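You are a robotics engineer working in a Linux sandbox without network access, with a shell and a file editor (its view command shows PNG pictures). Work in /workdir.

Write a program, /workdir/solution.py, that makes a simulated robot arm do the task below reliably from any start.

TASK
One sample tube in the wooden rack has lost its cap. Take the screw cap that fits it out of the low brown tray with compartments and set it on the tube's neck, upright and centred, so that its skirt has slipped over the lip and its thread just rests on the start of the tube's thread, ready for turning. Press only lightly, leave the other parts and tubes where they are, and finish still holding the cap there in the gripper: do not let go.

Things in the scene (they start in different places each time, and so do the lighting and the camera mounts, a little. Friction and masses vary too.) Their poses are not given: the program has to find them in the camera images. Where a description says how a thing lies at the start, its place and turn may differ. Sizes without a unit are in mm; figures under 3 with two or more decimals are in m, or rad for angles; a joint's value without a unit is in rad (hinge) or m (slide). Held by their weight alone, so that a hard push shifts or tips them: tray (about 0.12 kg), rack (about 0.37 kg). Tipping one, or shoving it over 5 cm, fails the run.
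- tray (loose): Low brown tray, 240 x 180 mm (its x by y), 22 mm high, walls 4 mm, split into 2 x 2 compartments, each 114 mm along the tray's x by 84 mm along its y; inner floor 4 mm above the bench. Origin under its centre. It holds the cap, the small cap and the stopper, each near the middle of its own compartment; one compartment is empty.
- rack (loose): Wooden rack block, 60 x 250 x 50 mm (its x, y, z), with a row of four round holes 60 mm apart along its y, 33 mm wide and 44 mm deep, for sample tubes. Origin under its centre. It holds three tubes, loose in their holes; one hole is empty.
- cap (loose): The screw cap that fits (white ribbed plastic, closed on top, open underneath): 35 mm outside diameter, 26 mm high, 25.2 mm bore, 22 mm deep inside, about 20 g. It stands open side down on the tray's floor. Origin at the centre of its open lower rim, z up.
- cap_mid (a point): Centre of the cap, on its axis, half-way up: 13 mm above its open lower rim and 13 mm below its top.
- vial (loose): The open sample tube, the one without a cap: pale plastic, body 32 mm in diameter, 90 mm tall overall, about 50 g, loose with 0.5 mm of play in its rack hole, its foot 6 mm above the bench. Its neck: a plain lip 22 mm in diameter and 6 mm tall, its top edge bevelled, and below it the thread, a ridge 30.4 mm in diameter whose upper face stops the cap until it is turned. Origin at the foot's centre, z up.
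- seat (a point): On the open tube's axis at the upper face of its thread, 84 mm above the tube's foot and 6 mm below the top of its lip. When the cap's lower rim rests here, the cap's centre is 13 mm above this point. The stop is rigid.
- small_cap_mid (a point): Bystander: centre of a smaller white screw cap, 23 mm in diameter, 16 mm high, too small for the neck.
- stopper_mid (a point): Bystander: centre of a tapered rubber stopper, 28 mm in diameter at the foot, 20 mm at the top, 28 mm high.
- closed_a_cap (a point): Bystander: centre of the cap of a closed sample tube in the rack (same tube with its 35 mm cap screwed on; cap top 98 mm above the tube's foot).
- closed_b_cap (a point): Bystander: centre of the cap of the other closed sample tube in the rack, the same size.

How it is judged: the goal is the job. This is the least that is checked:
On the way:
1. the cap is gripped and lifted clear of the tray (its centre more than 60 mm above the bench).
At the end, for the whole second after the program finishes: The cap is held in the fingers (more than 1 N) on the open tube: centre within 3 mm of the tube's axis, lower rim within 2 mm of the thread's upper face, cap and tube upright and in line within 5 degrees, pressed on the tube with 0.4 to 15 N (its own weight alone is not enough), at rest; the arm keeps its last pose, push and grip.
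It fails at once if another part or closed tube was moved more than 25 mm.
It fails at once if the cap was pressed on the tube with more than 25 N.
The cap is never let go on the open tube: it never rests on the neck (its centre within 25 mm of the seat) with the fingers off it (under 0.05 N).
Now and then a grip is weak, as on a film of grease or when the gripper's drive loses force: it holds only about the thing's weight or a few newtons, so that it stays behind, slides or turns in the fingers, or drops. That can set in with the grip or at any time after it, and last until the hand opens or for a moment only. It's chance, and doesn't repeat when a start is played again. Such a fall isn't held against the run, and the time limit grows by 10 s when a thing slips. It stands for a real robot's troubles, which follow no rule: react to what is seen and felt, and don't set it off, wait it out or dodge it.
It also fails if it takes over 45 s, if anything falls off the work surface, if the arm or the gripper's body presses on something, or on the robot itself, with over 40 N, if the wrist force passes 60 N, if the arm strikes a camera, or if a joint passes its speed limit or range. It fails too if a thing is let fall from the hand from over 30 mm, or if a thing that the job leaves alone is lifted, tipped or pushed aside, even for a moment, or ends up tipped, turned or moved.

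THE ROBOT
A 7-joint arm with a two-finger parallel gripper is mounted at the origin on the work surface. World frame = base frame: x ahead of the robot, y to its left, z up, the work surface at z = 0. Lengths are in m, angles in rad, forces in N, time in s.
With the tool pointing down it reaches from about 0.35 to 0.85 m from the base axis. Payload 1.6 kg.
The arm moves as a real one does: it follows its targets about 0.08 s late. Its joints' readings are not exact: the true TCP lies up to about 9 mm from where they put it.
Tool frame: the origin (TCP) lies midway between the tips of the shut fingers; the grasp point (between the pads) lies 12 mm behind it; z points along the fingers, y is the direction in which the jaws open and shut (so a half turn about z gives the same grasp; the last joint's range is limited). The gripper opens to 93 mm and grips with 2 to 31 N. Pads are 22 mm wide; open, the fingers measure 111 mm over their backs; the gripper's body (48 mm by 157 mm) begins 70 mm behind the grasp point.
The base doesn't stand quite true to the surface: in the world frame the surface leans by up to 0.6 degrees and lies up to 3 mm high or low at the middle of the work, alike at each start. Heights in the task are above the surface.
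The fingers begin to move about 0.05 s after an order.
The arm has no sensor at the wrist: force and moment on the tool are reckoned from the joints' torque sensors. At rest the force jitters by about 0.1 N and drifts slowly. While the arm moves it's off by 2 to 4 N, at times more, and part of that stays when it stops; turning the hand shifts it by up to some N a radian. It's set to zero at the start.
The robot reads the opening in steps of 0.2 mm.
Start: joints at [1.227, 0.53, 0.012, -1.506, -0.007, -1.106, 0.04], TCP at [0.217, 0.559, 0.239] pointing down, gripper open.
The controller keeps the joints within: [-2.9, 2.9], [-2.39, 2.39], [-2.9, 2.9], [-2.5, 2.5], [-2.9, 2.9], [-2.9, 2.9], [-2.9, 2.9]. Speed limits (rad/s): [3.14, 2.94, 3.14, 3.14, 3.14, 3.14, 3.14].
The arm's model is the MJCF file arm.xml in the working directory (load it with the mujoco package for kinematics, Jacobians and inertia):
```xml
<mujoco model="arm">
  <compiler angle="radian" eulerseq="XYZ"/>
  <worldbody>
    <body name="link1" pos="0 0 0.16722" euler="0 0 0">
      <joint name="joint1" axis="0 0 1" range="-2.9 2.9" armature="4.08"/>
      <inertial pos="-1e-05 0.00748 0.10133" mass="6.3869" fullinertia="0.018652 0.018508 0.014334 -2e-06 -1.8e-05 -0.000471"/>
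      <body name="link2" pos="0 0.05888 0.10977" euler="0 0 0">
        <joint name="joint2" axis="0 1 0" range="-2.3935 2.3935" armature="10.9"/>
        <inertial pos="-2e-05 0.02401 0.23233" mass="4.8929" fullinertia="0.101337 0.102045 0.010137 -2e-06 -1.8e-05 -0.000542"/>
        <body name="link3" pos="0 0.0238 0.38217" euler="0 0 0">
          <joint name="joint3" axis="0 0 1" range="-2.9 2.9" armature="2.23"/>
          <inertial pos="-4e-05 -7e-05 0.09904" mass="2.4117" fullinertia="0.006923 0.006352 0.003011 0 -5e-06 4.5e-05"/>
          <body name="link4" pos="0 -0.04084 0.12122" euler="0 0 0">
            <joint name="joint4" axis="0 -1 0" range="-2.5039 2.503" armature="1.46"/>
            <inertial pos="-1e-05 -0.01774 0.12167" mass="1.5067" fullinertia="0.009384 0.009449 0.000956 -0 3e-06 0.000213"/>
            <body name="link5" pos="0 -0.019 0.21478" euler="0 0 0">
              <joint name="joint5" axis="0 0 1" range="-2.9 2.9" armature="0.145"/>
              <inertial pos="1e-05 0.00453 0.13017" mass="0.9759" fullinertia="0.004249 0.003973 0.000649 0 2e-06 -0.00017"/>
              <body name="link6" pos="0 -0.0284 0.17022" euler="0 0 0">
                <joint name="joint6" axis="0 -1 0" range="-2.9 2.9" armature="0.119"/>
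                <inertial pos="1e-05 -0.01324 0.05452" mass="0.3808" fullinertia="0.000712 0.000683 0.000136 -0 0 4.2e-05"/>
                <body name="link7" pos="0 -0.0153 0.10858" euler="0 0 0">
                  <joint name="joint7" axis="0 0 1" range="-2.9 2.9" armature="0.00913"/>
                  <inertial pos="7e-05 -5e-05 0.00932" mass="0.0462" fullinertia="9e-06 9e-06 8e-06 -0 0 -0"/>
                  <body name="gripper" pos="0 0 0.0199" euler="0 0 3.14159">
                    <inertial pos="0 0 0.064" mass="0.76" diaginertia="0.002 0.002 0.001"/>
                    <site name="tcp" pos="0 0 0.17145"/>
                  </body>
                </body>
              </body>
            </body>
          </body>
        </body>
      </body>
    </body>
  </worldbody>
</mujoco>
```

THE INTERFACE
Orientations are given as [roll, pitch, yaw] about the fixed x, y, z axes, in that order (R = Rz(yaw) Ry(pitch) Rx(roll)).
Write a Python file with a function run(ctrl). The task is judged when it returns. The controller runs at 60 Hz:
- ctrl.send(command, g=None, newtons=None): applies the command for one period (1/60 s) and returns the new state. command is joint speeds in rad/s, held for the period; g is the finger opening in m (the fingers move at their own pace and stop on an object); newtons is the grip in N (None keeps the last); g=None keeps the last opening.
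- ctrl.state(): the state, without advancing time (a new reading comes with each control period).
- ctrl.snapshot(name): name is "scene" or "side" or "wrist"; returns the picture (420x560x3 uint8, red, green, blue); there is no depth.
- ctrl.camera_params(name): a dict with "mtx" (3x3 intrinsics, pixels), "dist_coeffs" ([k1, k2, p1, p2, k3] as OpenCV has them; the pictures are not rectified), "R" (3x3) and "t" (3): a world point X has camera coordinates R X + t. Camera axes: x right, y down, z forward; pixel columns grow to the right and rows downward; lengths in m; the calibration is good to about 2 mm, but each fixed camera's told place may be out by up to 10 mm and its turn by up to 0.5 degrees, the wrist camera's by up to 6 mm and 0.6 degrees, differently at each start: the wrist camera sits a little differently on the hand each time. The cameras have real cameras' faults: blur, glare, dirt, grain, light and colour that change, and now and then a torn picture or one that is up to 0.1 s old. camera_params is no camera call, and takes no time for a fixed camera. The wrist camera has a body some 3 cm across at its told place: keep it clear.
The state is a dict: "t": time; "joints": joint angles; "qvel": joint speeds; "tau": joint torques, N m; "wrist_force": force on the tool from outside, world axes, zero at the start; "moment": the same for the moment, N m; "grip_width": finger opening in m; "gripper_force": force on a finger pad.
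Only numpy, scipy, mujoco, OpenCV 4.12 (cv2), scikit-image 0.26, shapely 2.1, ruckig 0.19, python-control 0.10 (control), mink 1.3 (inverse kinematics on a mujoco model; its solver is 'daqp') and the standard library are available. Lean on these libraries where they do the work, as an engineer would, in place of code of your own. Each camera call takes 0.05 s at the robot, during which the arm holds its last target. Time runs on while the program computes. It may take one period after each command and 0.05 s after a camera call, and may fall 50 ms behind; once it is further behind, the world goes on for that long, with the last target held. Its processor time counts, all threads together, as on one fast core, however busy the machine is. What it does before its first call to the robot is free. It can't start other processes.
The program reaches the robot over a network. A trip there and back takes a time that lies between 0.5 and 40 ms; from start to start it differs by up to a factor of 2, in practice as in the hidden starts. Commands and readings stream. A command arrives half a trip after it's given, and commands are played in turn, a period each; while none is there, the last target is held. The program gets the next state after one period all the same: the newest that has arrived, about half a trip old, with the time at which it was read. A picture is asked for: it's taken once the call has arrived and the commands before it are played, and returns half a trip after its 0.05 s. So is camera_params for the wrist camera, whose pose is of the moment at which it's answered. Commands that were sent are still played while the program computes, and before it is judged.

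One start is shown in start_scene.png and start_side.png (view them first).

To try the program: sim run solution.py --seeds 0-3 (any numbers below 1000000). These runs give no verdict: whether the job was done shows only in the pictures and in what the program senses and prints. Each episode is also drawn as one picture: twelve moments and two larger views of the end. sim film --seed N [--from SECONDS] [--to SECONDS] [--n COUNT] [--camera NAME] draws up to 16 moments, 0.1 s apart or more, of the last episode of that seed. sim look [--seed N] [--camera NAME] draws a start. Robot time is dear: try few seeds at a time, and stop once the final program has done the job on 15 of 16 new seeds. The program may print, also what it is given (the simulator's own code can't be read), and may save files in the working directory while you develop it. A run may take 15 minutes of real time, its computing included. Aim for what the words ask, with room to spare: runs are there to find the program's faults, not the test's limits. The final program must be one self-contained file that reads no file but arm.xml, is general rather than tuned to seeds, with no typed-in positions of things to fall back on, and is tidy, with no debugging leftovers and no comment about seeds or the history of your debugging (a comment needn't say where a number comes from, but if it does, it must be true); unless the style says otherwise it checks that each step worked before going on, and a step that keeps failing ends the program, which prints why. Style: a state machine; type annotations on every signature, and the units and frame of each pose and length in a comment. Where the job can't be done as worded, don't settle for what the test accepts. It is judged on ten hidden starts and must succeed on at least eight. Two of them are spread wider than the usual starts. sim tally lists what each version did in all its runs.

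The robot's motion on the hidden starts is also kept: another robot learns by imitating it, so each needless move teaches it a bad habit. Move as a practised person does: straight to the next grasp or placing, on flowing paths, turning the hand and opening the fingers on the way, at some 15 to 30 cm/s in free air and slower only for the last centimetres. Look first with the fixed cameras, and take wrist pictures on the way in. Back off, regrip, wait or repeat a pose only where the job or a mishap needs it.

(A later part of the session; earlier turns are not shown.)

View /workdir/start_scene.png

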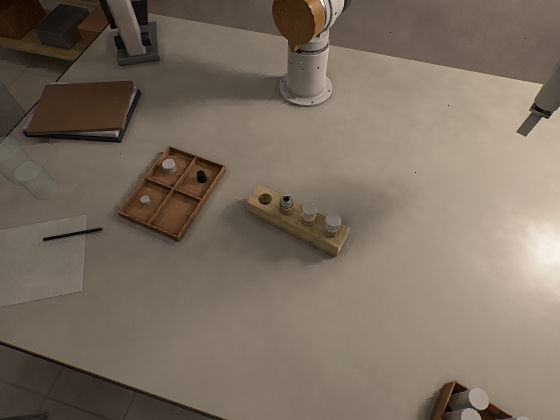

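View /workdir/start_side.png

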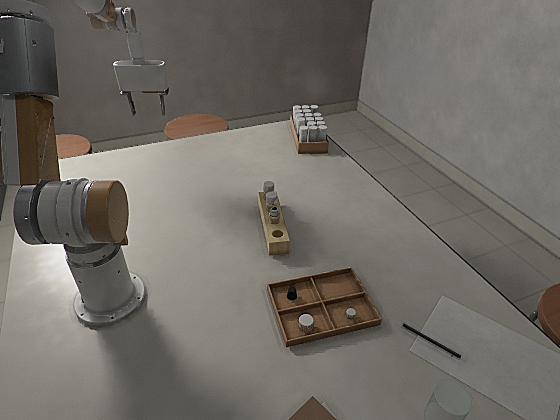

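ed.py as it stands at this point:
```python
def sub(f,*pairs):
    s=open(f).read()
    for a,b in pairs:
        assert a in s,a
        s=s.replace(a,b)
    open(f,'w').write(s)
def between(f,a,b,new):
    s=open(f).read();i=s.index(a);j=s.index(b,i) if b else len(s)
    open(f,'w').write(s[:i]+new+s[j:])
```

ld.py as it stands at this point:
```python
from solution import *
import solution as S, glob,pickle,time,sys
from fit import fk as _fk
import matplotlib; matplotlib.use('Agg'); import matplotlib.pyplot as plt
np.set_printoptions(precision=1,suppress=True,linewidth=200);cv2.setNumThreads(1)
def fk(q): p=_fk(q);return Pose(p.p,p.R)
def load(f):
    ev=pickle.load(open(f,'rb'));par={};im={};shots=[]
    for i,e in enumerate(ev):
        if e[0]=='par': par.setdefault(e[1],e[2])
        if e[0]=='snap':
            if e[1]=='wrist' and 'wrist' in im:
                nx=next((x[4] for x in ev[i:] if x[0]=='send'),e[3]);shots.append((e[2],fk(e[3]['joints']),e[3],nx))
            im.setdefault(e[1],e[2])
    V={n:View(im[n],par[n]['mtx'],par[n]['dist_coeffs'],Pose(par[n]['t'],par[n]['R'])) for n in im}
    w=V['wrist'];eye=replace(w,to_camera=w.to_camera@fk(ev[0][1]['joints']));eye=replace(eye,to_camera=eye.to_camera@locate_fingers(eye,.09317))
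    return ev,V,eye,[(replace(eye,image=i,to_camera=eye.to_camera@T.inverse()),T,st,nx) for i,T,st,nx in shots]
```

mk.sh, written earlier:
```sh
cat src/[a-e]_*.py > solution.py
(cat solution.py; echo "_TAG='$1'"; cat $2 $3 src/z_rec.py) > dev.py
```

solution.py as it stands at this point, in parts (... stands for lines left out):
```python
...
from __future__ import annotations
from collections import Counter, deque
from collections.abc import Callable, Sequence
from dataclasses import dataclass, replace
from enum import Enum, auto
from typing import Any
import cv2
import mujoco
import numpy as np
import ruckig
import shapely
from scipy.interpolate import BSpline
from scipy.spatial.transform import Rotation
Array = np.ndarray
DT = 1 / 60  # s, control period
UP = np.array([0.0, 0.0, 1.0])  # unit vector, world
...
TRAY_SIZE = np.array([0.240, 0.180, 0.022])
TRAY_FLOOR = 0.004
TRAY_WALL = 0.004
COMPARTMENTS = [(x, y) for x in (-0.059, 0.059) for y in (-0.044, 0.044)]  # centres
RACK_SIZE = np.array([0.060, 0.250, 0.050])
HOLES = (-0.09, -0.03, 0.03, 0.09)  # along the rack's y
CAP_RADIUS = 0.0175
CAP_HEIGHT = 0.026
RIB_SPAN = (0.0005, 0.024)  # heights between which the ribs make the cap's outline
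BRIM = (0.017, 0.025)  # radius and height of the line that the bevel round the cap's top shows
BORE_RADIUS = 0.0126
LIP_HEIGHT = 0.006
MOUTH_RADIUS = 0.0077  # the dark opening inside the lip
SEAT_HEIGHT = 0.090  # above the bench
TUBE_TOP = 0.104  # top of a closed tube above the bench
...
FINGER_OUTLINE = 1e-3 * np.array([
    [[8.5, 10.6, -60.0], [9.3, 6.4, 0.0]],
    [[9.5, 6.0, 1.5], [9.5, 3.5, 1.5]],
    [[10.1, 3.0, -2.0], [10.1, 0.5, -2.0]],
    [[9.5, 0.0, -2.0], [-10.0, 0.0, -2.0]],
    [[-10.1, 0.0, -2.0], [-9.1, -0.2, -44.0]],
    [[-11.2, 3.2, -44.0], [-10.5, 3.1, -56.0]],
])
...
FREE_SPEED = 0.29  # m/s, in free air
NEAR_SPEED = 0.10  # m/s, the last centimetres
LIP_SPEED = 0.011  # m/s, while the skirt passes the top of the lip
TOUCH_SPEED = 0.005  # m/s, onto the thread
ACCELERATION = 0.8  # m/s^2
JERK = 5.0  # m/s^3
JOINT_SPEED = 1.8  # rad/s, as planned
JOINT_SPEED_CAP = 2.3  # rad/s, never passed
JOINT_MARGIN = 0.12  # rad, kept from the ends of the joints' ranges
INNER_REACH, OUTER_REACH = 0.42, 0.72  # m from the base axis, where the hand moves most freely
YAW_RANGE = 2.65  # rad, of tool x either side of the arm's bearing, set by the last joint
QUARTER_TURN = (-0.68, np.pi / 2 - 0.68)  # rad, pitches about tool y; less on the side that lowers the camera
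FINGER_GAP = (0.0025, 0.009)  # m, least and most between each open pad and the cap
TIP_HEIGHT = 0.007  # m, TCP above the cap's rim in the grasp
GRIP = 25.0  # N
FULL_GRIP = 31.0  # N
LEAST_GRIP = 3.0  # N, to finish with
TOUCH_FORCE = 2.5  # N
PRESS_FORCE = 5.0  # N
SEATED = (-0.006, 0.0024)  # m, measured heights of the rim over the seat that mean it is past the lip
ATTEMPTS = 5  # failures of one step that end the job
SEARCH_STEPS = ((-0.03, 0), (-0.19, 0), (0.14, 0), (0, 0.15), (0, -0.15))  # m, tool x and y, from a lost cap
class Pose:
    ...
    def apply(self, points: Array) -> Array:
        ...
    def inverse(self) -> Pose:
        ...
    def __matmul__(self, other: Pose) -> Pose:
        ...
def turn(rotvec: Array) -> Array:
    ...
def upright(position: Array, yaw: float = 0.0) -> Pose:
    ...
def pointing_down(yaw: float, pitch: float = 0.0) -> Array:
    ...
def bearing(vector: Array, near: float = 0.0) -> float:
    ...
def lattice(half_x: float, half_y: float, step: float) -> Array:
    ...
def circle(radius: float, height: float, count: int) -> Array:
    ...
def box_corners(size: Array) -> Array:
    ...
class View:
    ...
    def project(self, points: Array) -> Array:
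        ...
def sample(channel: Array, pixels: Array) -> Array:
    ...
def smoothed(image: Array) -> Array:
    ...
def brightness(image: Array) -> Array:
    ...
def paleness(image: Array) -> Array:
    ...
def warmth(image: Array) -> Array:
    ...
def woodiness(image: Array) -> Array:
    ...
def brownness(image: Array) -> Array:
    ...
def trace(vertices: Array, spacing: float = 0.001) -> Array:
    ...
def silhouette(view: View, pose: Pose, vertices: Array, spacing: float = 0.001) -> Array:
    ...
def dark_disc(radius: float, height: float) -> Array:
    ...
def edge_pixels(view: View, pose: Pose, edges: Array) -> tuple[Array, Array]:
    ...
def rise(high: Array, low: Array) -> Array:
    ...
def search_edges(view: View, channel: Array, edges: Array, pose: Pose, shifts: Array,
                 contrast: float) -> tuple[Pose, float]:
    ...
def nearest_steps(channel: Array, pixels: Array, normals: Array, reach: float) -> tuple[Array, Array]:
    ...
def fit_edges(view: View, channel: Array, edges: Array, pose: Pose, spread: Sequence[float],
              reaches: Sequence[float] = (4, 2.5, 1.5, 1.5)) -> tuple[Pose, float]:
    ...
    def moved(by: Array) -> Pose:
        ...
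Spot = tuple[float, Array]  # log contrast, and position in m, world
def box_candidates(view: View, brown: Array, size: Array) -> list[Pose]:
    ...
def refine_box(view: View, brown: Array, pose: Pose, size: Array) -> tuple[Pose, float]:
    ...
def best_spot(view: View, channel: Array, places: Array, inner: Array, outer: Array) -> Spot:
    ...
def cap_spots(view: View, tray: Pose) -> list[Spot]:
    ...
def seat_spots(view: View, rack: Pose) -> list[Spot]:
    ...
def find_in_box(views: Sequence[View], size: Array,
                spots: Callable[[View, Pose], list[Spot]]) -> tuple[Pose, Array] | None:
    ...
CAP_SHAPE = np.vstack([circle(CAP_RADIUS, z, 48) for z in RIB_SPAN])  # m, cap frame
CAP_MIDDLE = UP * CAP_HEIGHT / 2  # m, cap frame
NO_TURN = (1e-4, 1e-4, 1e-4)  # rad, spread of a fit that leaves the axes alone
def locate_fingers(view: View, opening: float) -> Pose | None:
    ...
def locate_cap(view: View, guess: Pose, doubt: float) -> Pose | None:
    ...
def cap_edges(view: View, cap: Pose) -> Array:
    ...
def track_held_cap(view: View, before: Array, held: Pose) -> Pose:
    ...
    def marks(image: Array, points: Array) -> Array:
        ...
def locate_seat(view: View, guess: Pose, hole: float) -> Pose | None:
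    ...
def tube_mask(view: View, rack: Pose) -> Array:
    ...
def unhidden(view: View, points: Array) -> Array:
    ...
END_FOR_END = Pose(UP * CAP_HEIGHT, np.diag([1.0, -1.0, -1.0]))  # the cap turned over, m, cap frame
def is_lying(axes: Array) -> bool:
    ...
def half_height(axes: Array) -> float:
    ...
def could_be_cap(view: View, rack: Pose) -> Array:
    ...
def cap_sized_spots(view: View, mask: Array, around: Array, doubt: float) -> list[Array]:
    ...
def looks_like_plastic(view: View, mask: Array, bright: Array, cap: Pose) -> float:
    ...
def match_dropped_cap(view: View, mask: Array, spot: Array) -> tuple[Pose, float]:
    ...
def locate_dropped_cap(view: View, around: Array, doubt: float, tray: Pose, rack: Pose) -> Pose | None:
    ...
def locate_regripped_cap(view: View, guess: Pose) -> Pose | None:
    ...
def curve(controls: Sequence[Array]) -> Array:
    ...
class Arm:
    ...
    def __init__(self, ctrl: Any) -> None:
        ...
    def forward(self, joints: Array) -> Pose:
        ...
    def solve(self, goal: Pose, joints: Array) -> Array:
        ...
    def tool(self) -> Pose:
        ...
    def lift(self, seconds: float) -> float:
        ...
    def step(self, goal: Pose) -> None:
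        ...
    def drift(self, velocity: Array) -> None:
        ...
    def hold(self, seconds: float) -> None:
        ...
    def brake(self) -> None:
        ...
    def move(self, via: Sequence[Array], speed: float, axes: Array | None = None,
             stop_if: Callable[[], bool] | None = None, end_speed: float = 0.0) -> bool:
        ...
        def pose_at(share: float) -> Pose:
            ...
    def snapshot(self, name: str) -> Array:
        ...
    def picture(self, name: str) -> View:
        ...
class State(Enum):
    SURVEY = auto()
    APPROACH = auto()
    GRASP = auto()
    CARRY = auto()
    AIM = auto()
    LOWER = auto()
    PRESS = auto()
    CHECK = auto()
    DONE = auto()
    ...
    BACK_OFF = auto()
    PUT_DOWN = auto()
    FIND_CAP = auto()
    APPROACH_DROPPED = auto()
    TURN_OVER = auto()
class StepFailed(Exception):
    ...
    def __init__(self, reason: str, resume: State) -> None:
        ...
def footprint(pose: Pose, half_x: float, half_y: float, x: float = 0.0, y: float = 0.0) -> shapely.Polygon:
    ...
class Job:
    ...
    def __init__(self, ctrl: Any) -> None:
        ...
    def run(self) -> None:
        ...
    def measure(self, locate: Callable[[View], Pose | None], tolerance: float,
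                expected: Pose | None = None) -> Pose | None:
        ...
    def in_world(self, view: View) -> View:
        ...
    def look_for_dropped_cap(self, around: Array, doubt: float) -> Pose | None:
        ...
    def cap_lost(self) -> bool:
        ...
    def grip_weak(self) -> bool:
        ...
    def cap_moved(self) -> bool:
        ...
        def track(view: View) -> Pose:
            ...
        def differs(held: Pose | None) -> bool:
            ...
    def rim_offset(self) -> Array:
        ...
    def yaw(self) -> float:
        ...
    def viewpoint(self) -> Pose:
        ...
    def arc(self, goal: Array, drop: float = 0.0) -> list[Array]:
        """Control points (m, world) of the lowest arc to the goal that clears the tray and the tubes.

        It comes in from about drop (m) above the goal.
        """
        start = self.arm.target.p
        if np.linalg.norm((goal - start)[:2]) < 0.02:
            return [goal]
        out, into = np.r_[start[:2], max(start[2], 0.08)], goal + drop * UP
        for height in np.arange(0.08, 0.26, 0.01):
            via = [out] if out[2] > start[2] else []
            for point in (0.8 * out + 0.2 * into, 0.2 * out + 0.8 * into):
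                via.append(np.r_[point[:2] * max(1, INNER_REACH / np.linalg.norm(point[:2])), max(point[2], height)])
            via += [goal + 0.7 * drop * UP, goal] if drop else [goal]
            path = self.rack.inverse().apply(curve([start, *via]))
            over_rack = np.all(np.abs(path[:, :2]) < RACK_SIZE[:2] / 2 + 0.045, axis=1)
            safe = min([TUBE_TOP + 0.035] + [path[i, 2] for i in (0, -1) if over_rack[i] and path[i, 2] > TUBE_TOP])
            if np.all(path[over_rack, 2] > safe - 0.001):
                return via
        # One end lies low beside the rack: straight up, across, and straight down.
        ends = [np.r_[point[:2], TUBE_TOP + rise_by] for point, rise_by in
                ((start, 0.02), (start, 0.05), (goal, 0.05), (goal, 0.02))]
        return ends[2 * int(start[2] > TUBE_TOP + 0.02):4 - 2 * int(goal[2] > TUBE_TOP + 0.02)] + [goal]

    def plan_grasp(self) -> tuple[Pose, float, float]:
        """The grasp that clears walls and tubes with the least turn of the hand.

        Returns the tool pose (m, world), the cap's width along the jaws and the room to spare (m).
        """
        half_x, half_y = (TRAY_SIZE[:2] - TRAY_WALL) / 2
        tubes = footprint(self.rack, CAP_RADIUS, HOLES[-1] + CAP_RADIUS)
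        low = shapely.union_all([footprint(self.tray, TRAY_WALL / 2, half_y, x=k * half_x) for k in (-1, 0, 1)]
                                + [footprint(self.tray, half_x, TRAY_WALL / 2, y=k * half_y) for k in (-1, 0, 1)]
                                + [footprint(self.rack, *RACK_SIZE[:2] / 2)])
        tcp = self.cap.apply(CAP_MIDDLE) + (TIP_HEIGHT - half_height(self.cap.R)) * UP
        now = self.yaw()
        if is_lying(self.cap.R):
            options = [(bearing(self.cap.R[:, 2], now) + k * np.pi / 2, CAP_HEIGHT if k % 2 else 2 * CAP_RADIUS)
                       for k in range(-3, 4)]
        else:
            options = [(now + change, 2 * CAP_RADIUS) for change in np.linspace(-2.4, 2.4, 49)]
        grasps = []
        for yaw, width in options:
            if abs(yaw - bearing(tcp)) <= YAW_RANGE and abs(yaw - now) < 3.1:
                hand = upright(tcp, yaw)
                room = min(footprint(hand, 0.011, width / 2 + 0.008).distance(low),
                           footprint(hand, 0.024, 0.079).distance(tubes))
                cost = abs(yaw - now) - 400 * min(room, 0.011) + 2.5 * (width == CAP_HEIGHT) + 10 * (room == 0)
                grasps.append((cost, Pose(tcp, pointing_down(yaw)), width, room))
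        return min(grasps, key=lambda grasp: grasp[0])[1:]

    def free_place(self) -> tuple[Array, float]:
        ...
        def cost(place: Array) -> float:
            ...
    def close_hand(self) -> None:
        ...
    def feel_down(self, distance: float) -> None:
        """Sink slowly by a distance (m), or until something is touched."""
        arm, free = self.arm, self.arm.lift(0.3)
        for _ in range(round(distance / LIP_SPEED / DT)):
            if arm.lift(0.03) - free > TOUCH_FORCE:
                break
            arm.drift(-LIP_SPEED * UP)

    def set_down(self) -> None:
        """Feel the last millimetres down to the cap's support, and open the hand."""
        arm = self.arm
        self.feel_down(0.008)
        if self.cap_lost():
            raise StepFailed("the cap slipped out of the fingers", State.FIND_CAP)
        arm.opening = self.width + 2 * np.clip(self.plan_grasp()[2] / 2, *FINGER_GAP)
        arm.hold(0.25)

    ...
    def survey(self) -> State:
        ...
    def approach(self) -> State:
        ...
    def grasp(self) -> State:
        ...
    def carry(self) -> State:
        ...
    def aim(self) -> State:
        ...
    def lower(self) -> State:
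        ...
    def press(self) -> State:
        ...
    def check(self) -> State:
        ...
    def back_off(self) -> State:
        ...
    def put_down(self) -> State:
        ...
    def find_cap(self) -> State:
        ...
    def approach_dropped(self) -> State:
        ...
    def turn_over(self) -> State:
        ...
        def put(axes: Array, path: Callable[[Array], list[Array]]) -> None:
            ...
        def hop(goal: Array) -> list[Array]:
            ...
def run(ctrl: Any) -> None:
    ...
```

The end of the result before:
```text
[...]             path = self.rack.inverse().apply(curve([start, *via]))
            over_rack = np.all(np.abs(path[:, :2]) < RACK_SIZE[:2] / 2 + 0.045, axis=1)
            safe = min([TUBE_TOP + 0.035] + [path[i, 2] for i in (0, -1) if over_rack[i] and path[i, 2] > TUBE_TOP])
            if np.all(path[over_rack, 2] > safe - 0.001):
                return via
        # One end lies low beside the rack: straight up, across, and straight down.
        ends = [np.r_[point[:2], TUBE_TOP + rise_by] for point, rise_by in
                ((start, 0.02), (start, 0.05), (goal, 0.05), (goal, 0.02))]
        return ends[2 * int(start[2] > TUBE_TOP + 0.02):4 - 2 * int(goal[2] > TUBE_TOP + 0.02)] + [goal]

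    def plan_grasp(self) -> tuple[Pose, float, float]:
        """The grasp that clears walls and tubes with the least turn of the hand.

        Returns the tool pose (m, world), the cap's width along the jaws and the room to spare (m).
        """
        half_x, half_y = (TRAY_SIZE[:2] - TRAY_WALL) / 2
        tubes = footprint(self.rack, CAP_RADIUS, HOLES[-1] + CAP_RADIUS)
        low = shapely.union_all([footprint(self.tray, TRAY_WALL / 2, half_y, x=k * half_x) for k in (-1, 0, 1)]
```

```bash
cd /workdir; python - <<'E'
from ed import *
between('src/e_task.py',"        ends = [np.r_","    def plan_grasp",'''        heights = (TUBE_TOP + 0.02, TUBE_TOP + 0.05)
        climb = [np.r_[start[:2], z] for z in heights if z > start[2]]
        return climb + [np.r_[goal[:2], z] for z in heights[::-1] if z > goal[2]] + [goal]

''')
E
cat > lint.py <<'E'
import ast,re,collections
s=open('solution.py').read();t=ast.parse(s)
F=[n for n in ast.walk(t) if isinstance(n,ast.FunctionDef)]
print('unannotated',[f.name for f in F if f.returns is None or any(a.annotation is None and a.arg!='self' for a in f.args.args)])
print('dups',[k for k,v in collections.Counter(f.name for f in F).items() if v>1])
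names=[f.name for f in F]+re.findall(r'^([A-Z_]+) =',s,re.M)+[a.asname or a.name for n in t.body if isinstance(n,(ast.Import,ast.ImportFrom)) for a in n.names]
print('used once',[n for n in names if len(re.findall(r'\b'+n+r'\b',s))<2]);print(re.findall(r'.*print\(.*',s))
E
cat > src/x_stay.py <<'E'

def _hook(s, g, n):
    st = s.c.state()
    if not hasattr(s, 't0'): s.t0 = None
    if s.t0 is None and st['gripper_force'] > 10: s.t0 = st['t'] + .3
    return (0.039, n) if s.t0 and 0 < st['t'] - s.t0 < 0.3 else (g, n)
Job.grip_weak = lambda s: s.arm.state['gripper_force'] < 8 and not (s.arm.ctrl.t0 and 0 < s.arm.state['t'] - s.arm.ctrl.t0 < .6)
E
sh mk.sh j src/y_trace.py src/x_drop.py; python lint.py; sim run dev.py --seeds 6,15,17 | grep -v 'drawn\|^       cap \|^       seat\|match\|regripped'
sh mk.sh k src/y_trace.py src/x_stay.py; sim run dev.py --seeds 30 | grep -v 'drawn\|^       cap \|^       seat\|match\|regripped'
```

```text
unannotated []
dups ['run', '__init__']
used once ['__matmul__', 'approach', 'carry', 'aim', 'press', 'check', 'back_off', 'put_down', 'find_cap', 'approach_dropped', 'turn_over', 'annotations']
['def footprint(pose: Pose, half_x: float, half_y: float, x: float = 0.0, y: float = 0.0) -> shapely.Polygon:', '                print(f"{self.arm.state[\'t\']:.1f} s, {state.name}: {failure}")', '                    print(f"Giving up: {state.name} keeps failing.")', '        tubes = footprint(self.rack, CAP_RADIUS, HOLES[-1] + CAP_RADIUS)', '        low = shapely.union_all([footprint(self.tray, TRAY_WALL / 2, half_y, x=k * half_x) for k in (-1, 0, 1)]', '                                + [footprint(self.tray, half_x, TRAY_WALL / 2, y=k * half_y) for k in (-1, 0, 1)]', '                                + [footprint(self.rack, *RACK_SIZE[:2] / 2)])', '                room = min(footprint(hand, 0.011, width / 2 + 0.008).distance(low),', '                           footprint(hand, 0.024, 0.079).distance(tubes))', '        tray, rack = footprint(self.tray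, *TRAY_SIZE[:2] / 2), footprint(self.rack, *RACK_SIZE[:2] / 2)', '            overlap = (footprint(hand, 0.11, 0.09).intersection(tray).area', '                       + footprint(hand, 0.21, 0.115).intersection(rack).area)', '        print(f"The cap is on the tube: {report}.")', '        to_tubes = footprint(self.rack, CAP_RADIUS, HOLES[-1] + CAP_RADIUS).distance(shapely.Point(grasp.p[:2]))']
seed 6: ran (37.44 s, 1.38 s of it while the program computed)
  peaks (forces smoothed over 0.04 s; joint_speed as a share of its limit): {'wrist_N': 12.33, 'joint_speed': 0.57}
  printed:
       drop after 1.21
    6.5 s, CARRY: the cap slipped out of the fingers
      6.5 FIND_CAP
      8.0 APPROACH_DROPPED
      11.8 TURN_OVER
      22.2 APPROACH_DROPPED
    25.6 s, CARRY: the grip slackened
      25.6 PUT_DOWN
      26.9 APPROACH_DROPPED
         track 0.0 mm 0 deg [0.6 0.7 4.9]
         track 0.0 mm 0 deg [0.6 0.7 4.9]
    The cap is on the tube: rim -0.8 mm from the thread, 0.2 mm off the axis, pressed with 6.6 N, gripped with 25 N.
       end 34.7 s; Fz after [7.3 7.2 7.2 7.2 7.1 7.1 7.  7.1]
    rec j_4486
seed 15: ran (16.95 s, 0.27 s of it while the program computed)
  peaks (forces smoothed over 0.04 s; joint_speed as a share of its limit): {'wrist_N': 5.91, 'joint_speed': 0.26}
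  printed:
       drop after 1.59
    5.5 s, CARRY: the grip slackened
      5.5 PUT_DOWN
         track 0.0 mm 0 deg [0.5 0.1 5.8]
         track 0.0 mm 0 deg [0.5 0.1 5.8]
    The cap is on the tube: rim +0.4 mm from the thread, 0.3 mm off the axis, pressed with 4.7 N, gripped with 25 N.
       end 14.2 s; Fz after [6.3 6.3 6.3 6.2 6.3 6.3 6.2 6.3]
    rec j_8123
seed 17: ran (43.78 s, 1.83 s of it while the program computed)
  peaks (forces smoothed over 0.04 s; joint_speed as a share of its limit): {'wrist_N': 9.0, 'joint_speed': 0.58}
  printed:
       drop after 1.90
    7.7 s, CARRY: the grip slackened
      7.7 PUT_DOWN
    7.7 s, PUT_DOWN: the cap slipped out of the fingers
      7.7 FIND_CAP
      9.1 APPROACH_DROPPED
      13.1 TURN_OVER
    18.6 s, TURN_OVER: the fingers get no firm hold of the cap
      18.6 FIND_CAP
      20.4 APPROACH_DROPPED
      23.8 TURN_OVER
      32.9 APPROACH_DROPPED
         track 0.0 mm 0 deg [-1.6 -0.3  7.2]
         track 0.0 mm 0 deg [-1.6 -0.3  7.2]
    The cap is on the tube: rim -2.6 mm from the thread, 0.2 mm off the axis, pressed with 5.9 N, gripped with 25 N.
       end 41.0 s; Fz after [7.2 7.2 7.2 7.2 7.2 7.1 7.1 7.1]
    rec j_6267
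3 run
seed 30: ran (18.42 s, 0.65 s of it while the program computed)
  peaks (forces smoothed over 0.04 s; joint_speed as a share of its limit): {'wrist_N': 5.91, 'joint_speed': 0.22}
  printed:
    6.0 s, CARRY: the cap slipped out of the fingers
      6.0 FIND_CAP
      7.5 APPROACH_DROPPED
         track 0.0 mm 0 deg [-0.8 -0.   7.4]
         track 0.0 mm 0 deg [-0.8 -0.   7.4]
    The cap is on the tube: rim -1.0 mm from the thread, 0.3 mm off the axis, pressed with 5.8 N, gripped with 25 N.
       end 15.7 s; Fz after [5.6 5.6 5.6 5.6 5.5 5.5 5.6 5.7]
    rec k_6851
1 run
```

```bash
cd /workdir; sim film --seed 17 --from 15 --to 19.5 --n 12 --camera wrist | tee o.txt; cp $(awk '{print $2}' o.txt) m.png; python - <<'E'
from ld import *
ev=pickle.load(open('rec/j_6267.pkl','rb'))
for e in [e[4] for e in ev if e[0]=='send' and 15<e[4]['t']<18.6][::7]: print('%.2f %.1f w %.1f g %.1f f %.1f'%(e['t'],fk(e['joints']).p[2]*1e3,e['grip_width']*1e3,e['gripper_force'],e['wrist_force'][2]))
E
```

View /workdir/m.png

```text
picture: /workdir/pics/part_1_17.png
15.01 34.8 w 33.9 g 24.8 f 0.7
15.12 19.6 w 33.9 g 24.8 f 1.7
15.24 15.5 w 33.9 g 24.8 f 0.8
15.36 15.8 w 33.9 g 24.8 f 0.8
15.47 15.4 w 33.9 g 24.8 f 0.4
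15.59 13.4 w 33.9 g 24.8 f 0.9
15.71 11.1 w 33.9 g 24.8 f 0.8
15.82 9.5 w 33.9 g 24.8 f 1.6
15.94 8.2 w 33.9 g 24.8 f 2.4
16.06 7.3 w 40.2 g 0.0 f 2.9
16.18 7.0 w 51.8 g 0.0 f 2.8
16.29 7.1 w 53.0 g 0.0 f 2.7
16.41 7.2 w 53.0 g 0.0 f 2.1
16.52 8.0 w 53.0 g 0.0 f 0.4
16.64 11.6 w 53.0 g 0.0 f 0.9
16.76 16.5 w 53.0 g 0.0 f -0.3
16.88 20.1 w 53.0 g 0.0 f -0.6
16.99 21.4 w 53.0 g 0.0 f -0.1
17.11 20.1 w 53.0 g 0.0 f -0.4
17.23 21.0 w 53.0 g 0.0 f -0.4
17.34 23.4 w 53.0 g 0.0 f -1.8
17.46 23.5 w 53.0 g 0.0 f -1.3
17.57 21.9 w 53.0 g 0.0 f -0.2
17.69 19.7 w 49.6 g 0.0 f -0.3
17.81 19.2 w 27.1 g 21.9 f 0.4
17.93 19.3 w 28.3 g 0.0 f 0.1
18.04 19.3 w 48.9 g 0.0 f -0.0
18.16 19.3 w 52.8 g 0.0 f 0.1
18.27 19.3 w 30.0 g 0.8 f 0.2
18.39 19.3 w 27.6 g 22.0 f 0.7
18.51 19.3 w 45.0 g 0.0 f 0.6
```

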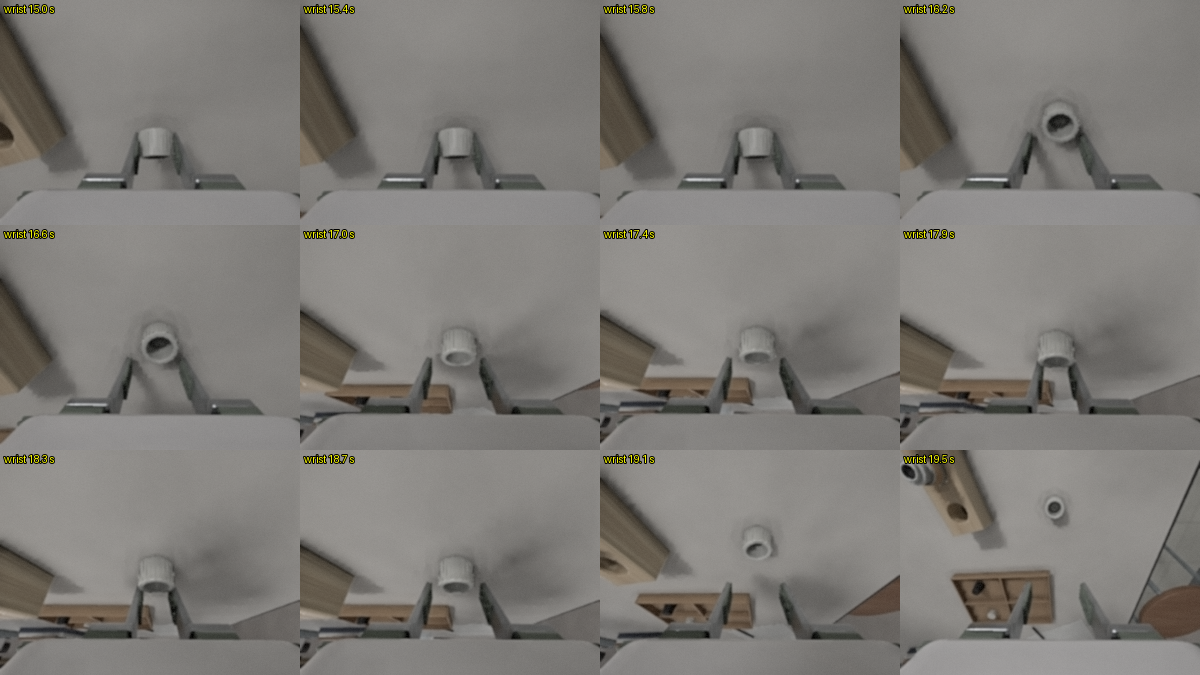

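```bash
cd /workdir; python - <<'E'
from ed import *
s=open('src/e_task.py').read()
if 'feel_down(0.008)' in s:
    sub('src/e_task.py',("feel_down(0.008)","feel_down(0.011)"),("            if arm.lift(0.03) - free > TOUCH_FORCE:","            if arm.lift(0.03) - free > 1.5 * TOUCH_FORCE:"))
E
sh mk.sh z; md5sum solution.py; sim run solution.py --seeds 1000-1007
```

```text
6309364913653d6d3ac71c380580969b  solution.py
seed 1000: ran (11.16 s, 0.23 s of it while the program computed)
  peaks (forces smoothed over 0.04 s; joint_speed as a share of its limit): {'wrist_N': 6.55, 'joint_speed': 0.22}
  printed:
    The cap is on the tube: rim +1.0 mm from the thread, 0.4 mm off the axis, pressed with 5.6 N, gripped with 25 N.
seed 1001: ran (11.98 s, 0.23 s of it while the program computed)
  peaks (forces smoothed over 0.04 s; joint_speed as a share of its limit): {'wrist_N': 5.79, 'joint_speed': 0.23}
  printed:
    The cap is on the tube: rim +0.8 mm from the thread, 0.3 mm off the axis, pressed with 5.6 N, gripped with 25 N.
seed 1002: ran (14.32 s, 0.24 s of it while the program computed)
  peaks (forces smoothed over 0.04 s; joint_speed as a share of its limit): {'wrist_N': 7.27, 'joint_speed': 0.23}
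  printed:
    5.1 s, CARRY: the grip slackened
    The cap is on the tube: rim +0.6 mm from the thread, 0.3 mm off the axis, pressed with 8.0 N, gripped with 25 N.
seed 1003: ran (11.36 s, 0.23 s of it while the program computed)
  peaks (forces smoothed over 0.04 s; joint_speed as a share of its limit): {'wrist_N': 6.67, 'joint_speed': 0.23}
  printed:
    The cap is on the tube: rim +0.6 mm from the thread, 0.4 mm off the axis, pressed with 7.3 N, gripped with 25 N.
seed 1004: ran (12.02 s, 0.23 s of it while the program computed)
  peaks (forces smoothed over 0.04 s; joint_speed as a share of its limit): {'wrist_N': 5.62, 'joint_speed': 0.26}
  printed:
    The cap is on the tube: rim +1.7 mm from the thread, 0.5 mm off the axis, pressed with 7.6 N, gripped with 25 N.
seed 1005: ran (12.28 s, 0.24 s of it while the program computed)
  peaks (forces smoothed over 0.04 s; joint_speed as a share of its limit): {'wrist_N': 5.5, 'joint_speed': 0.27}
  printed:
    The cap is on the tube: rim +0.8 mm from the thread, 0.4 mm off the axis, pressed with 6.0 N, gripped with 25 N.
seed 1006: ran (12.05 s, 0.25 s of it while the program computed)
  peaks (forces smoothed over 0.04 s; joint_speed as a share of its limit): {'wrist_N': 5.87, 'joint_speed': 0.26}
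  printed:
    The cap is on the tube: rim -1.2 mm from the thread, 0.2 mm off the axis, pressed with 6.1 N, gripped with 25 N.
seed 1007: ran (11.41 s, 0.24 s of it while the program computed)
  peaks (forces smoothed over 0.04 s; joint_speed as a share of its limit): {'wrist_N': 7.09, 'joint_speed': 0.22}
  printed:
    The cap is on the tube: rim +0.1 mm from the thread, 0.2 mm off the axis, pressed with 7.0 N, gripped with 25 N.
seed 1000 drawn, picture: /workdir/pics/film_63_1000.png
seed 1001 drawn, picture: /workdir/pics/film_63_1001.png
seed 1002 drawn, picture: /workdir/pics/film_63_1002.png
seed 1003 drawn, picture: /workdir/pics/film_63_1003.png
seed 1004 drawn, picture: /workdir/pics/film_63_1004.png
seed 1005 drawn, picture: /workdir/pics/film_63_1005.png
seed 1006 drawn, picture: /workdir/pics/film_63_1006.png
seed 1007 drawn, picture: /workdir/pics/film_63_1007.png
8 run
```

```bash
cd /workdir; sim run solution.py --seeds 1008-1015 | grep -v drawn; python - <<'E'
import cv2,glob,numpy as np
a=[]
for s in range(1000,1016):
    im=cv2.imread(sorted(glob.glob(f'pics/film_*_{s}.png'))[-1]);c=cv2.resize(im[870:1040,225:395],None,fx=2.7,fy=2.7,interpolation=cv2.INTER_CUBIC);cv2.putText(c,str(s),(5,25),0,.8,(0,0,255),2);a.append(c)
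cv2.imwrite('m.png',np.vstack([np.hstack(a[i:i+4]) for i in range(0,16,4)]))
E
```

View /workdir/m.png

View /workdir/pics/film_63_1004.png

```text
seed 1008: ran (11.25 s, 0.23 s of it while the program computed)
  peaks (forces smoothed over 0.04 s; joint_speed as a share of its limit): {'wrist_N': 6.25, 'joint_speed': 0.25}
  printed:
    The cap is on the tube: rim +0.9 mm from the thread, 0.4 mm off the axis, pressed with 6.0 N, gripped with 25 N.
seed 1009: ran (11.28 s, 0.23 s of it while the program computed)
  peaks (forces smoothed over 0.04 s; joint_speed as a share of its limit): {'wrist_N': 5.75, 'joint_speed': 0.18}
  printed:
    The cap is on the tube: rim +0.6 mm from the thread, 0.4 mm off the axis, pressed with 6.1 N, gripped with 25 N.
seed 1010: ran (12.19 s, 0.23 s of it while the program computed)
  peaks (forces smoothed over 0.04 s; joint_speed as a share of its limit): {'wrist_N': 5.73, 'joint_speed': 0.25}
  printed:
    The cap is on the tube: rim -0.7 mm from the thread, 0.3 mm off the axis, pressed with 5.9 N, gripped with 25 N.
seed 1011: ran (11.63 s, 0.23 s of it while the program computed)
  peaks (forces smoothed over 0.04 s; joint_speed as a share of its limit): {'wrist_N': 5.49, 'joint_speed': 0.23}
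  printed:
    The cap is on the tube: rim -1.2 mm from the thread, 0.2 mm off the axis, pressed with 5.7 N, gripped with 25 N.
seed 1012: ran (11.7 s, 0.23 s of it while the program computed)
  peaks (forces smoothed over 0.04 s; joint_speed as a share of its limit): {'wrist_N': 5.59, 'joint_speed': 0.19}
  printed:
    The cap is on the tube: rim -0.7 mm from the thread, 0.3 mm off the axis, pressed with 6.0 N, gripped with 25 N.
seed 1013: ran (11.54 s, 0.23 s of it while the program computed)
  peaks (forces smoothed over 0.04 s; joint_speed as a share of its limit): {'wrist_N': 5.5, 'joint_speed': 0.22}
  printed:
    The cap is on the tube: rim +0.9 mm from the thread, 0.3 mm off the axis, pressed with 4.7 N, gripped with 25 N.
seed 1014: ran (11.77 s, 0.24 s of it while the program computed)
  peaks (forces smoothed over 0.04 s; joint_speed as a share of its limit): {'wrist_N': 6.13, 'joint_speed': 0.2}
  printed:
    The cap is on the tube: rim +0.7 mm from the thread, 0.3 mm off the axis, pressed with 5.8 N, gripped with 25 N.
seed 1015: ran (11.92 s, 0.24 s of it while the program computed)
  peaks (forces smoothed over 0.04 s; joint_speed as a share of its limit): {'wrist_N': 6.02, 'joint_speed': 0.24}
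  printed:
    The cap is on the tube: rim -0.6 mm from the thread, 0.2 mm off the axis, pressed with 5.5 N, gripped with 25 N.
8 run
```

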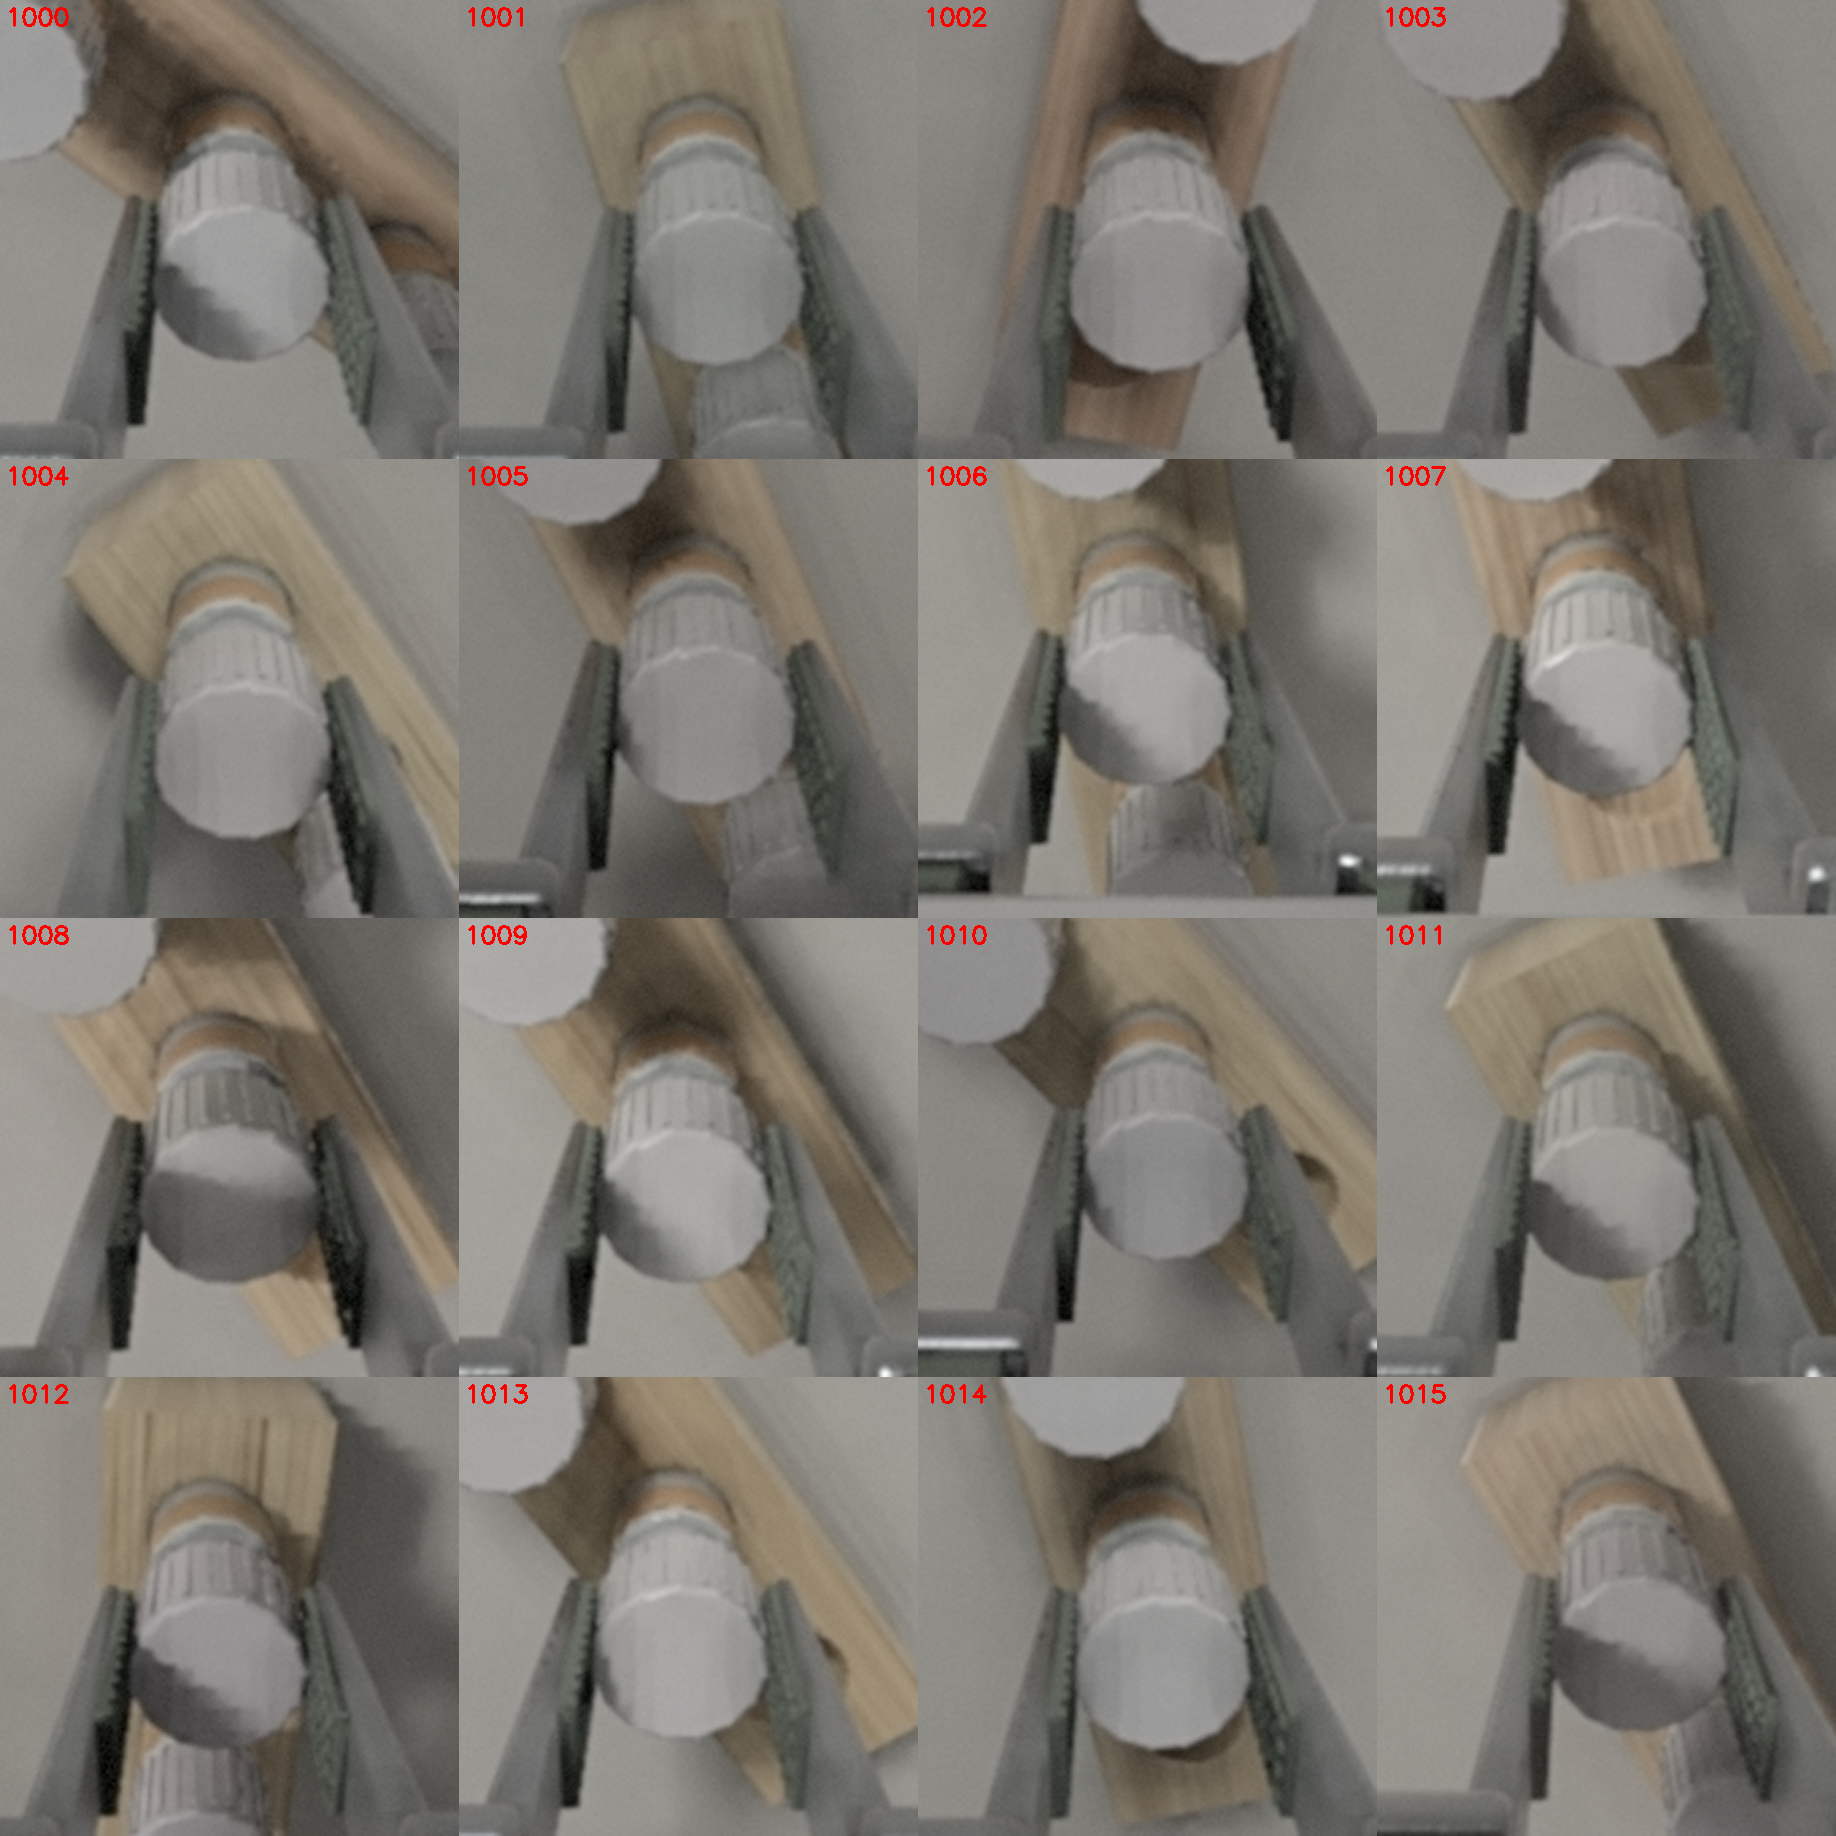

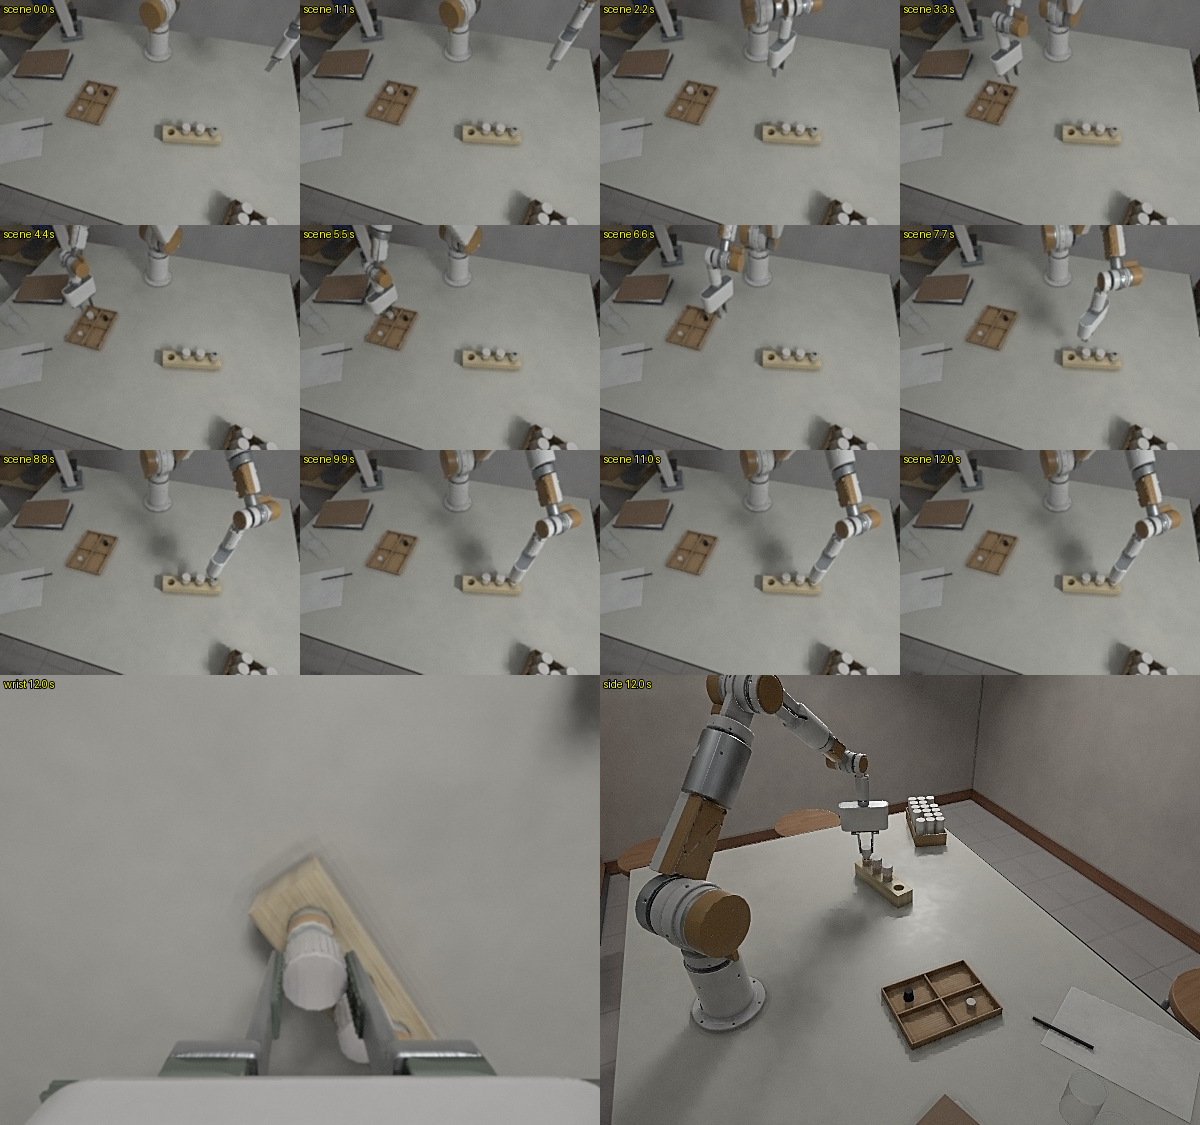

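```bash
cd /workdir; md5sum solution.py; python lint.py | head -1; grep -n -i 'seed\|pickle\|open(\|debug' solution.py; grep -n 'from_xml\| print(' solution.py; mkdir -p scratch; mv base.py dev.py ed.py fit.py fx.py ld.py lint.py pl.py probe.py probe2.py t.py t2.py t3.py t4.py t_fx.py v.py mk.sh o.txt m.png m2.png m3.png src rec data scratch/; ls; sim tally | tail -6
```

```text
6309364913653d6d3ac71c380580969b  solution.py
unannotated []
613:        self.model = mujoco.MjModel.from_xml_path("arm.xml")
788:                print(f"{self.arm.state['t']:.1f} s, {state.name}: {failure}")
790:                    print(f"Giving up: {state.name} keeps failing.")
1117:        print(f"The cap is on the tube: {report}.")
arm.xml
pics
scratch
solution.py
start_scene.png
start_side.png
version 9, dev.py: 6 runs, on seeds 22-27; peak wrist force 8 N, highest fall 4 mm, largest shift of a thing to be left alone 0 mm
version 10, dev.py: 4 runs, on seeds 22-23,28-29; peak wrist force 6 N, highest fall 0 mm, largest shift of a thing to be left alone 0 mm
version 11, dev.py: 4 runs, on seeds 6,13,17-18; peak wrist force 13 N, highest fall 99 mm, largest shift of a thing to be left alone 0 mm
version 12, dev.py: 3 runs, on seeds 6,15,17; peak wrist force 12 N, highest fall 88 mm, largest shift of a thing to be left alone 0 mm
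version 13, dev.py: 1 runs, on seeds 30; peak wrist force 6 N, highest fall 0 mm, largest shift of a thing to be left alone 0 mm
version 14, solution.py as it stands: 16 runs, on seeds 1000-1015; peak wrist force 7 N, highest fall 0 mm, largest shift of a thing to be left alone 0 mm
```

```bash
cd /workdir; sim tally
```

```text
versions 1-2: 12 runs
version 3, dev.py: 3 runs, on seeds 0-2; peak wrist force 12 N, highest fall 0 mm, largest shift of a thing to be left alone 0 mm
version 4, dev.py: 6 runs, on seeds 3-8; peak wrist force 21 N, highest fall 0 mm, largest shift of a thing to be left alone 3 mm
version 5, dev.py: 8 runs, on seeds 6,12-18; peak wrist force 1 N, highest fall 97 mm, largest shift of a thing to be left alone 0 mm
version 6, dev.py: 4 runs, on seeds 12-14,17; peak wrist force 16 N, highest fall 86 mm, largest shift of a thing to be left alone 0 mm
version 7, dev.py: 2 runs, on seeds 20-21; peak wrist force 12 N, highest fall 0 mm, largest shift of a thing to be left alone 0 mm
version 8, dev.py: 2 runs, on seeds 20-21; peak wrist force 6 N, highest fall 0 mm, largest shift of a thing to be left alone 0 mm
version 9, dev.py: 6 runs, on seeds 22-27; peak wrist force 8 N, highest fall 4 mm, largest shift of a thing to be left alone 0 mm
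version 10, dev.py: 4 runs, on seeds 22-23,28-29; peak wrist force 6 N, highest fall 0 mm, largest shift of a thing to be left alone 0 mm
version 11, dev.py: 4 runs, on seeds 6,13,17-18; peak wrist force 13 N, highest fall 99 mm, largest shift of a thing to be left alone 0 mm
version 12, dev.py: 3 runs, on seeds 6,15,17; peak wrist force 12 N, highest fall 88 mm, largest shift of a thing to be left alone 0 mm
version 13, dev.py: 1 runs, on seeds 30; peak wrist force 6 N, highest fall 0 mm, largest shift of a thing to be left alone 0 mm
version 14, solution.py as it stands: 16 runs, on seeds 1000-1015; peak wrist force 7 N, highest fall 0 mm, largest shift of a thing to be left alone 0 mm
```

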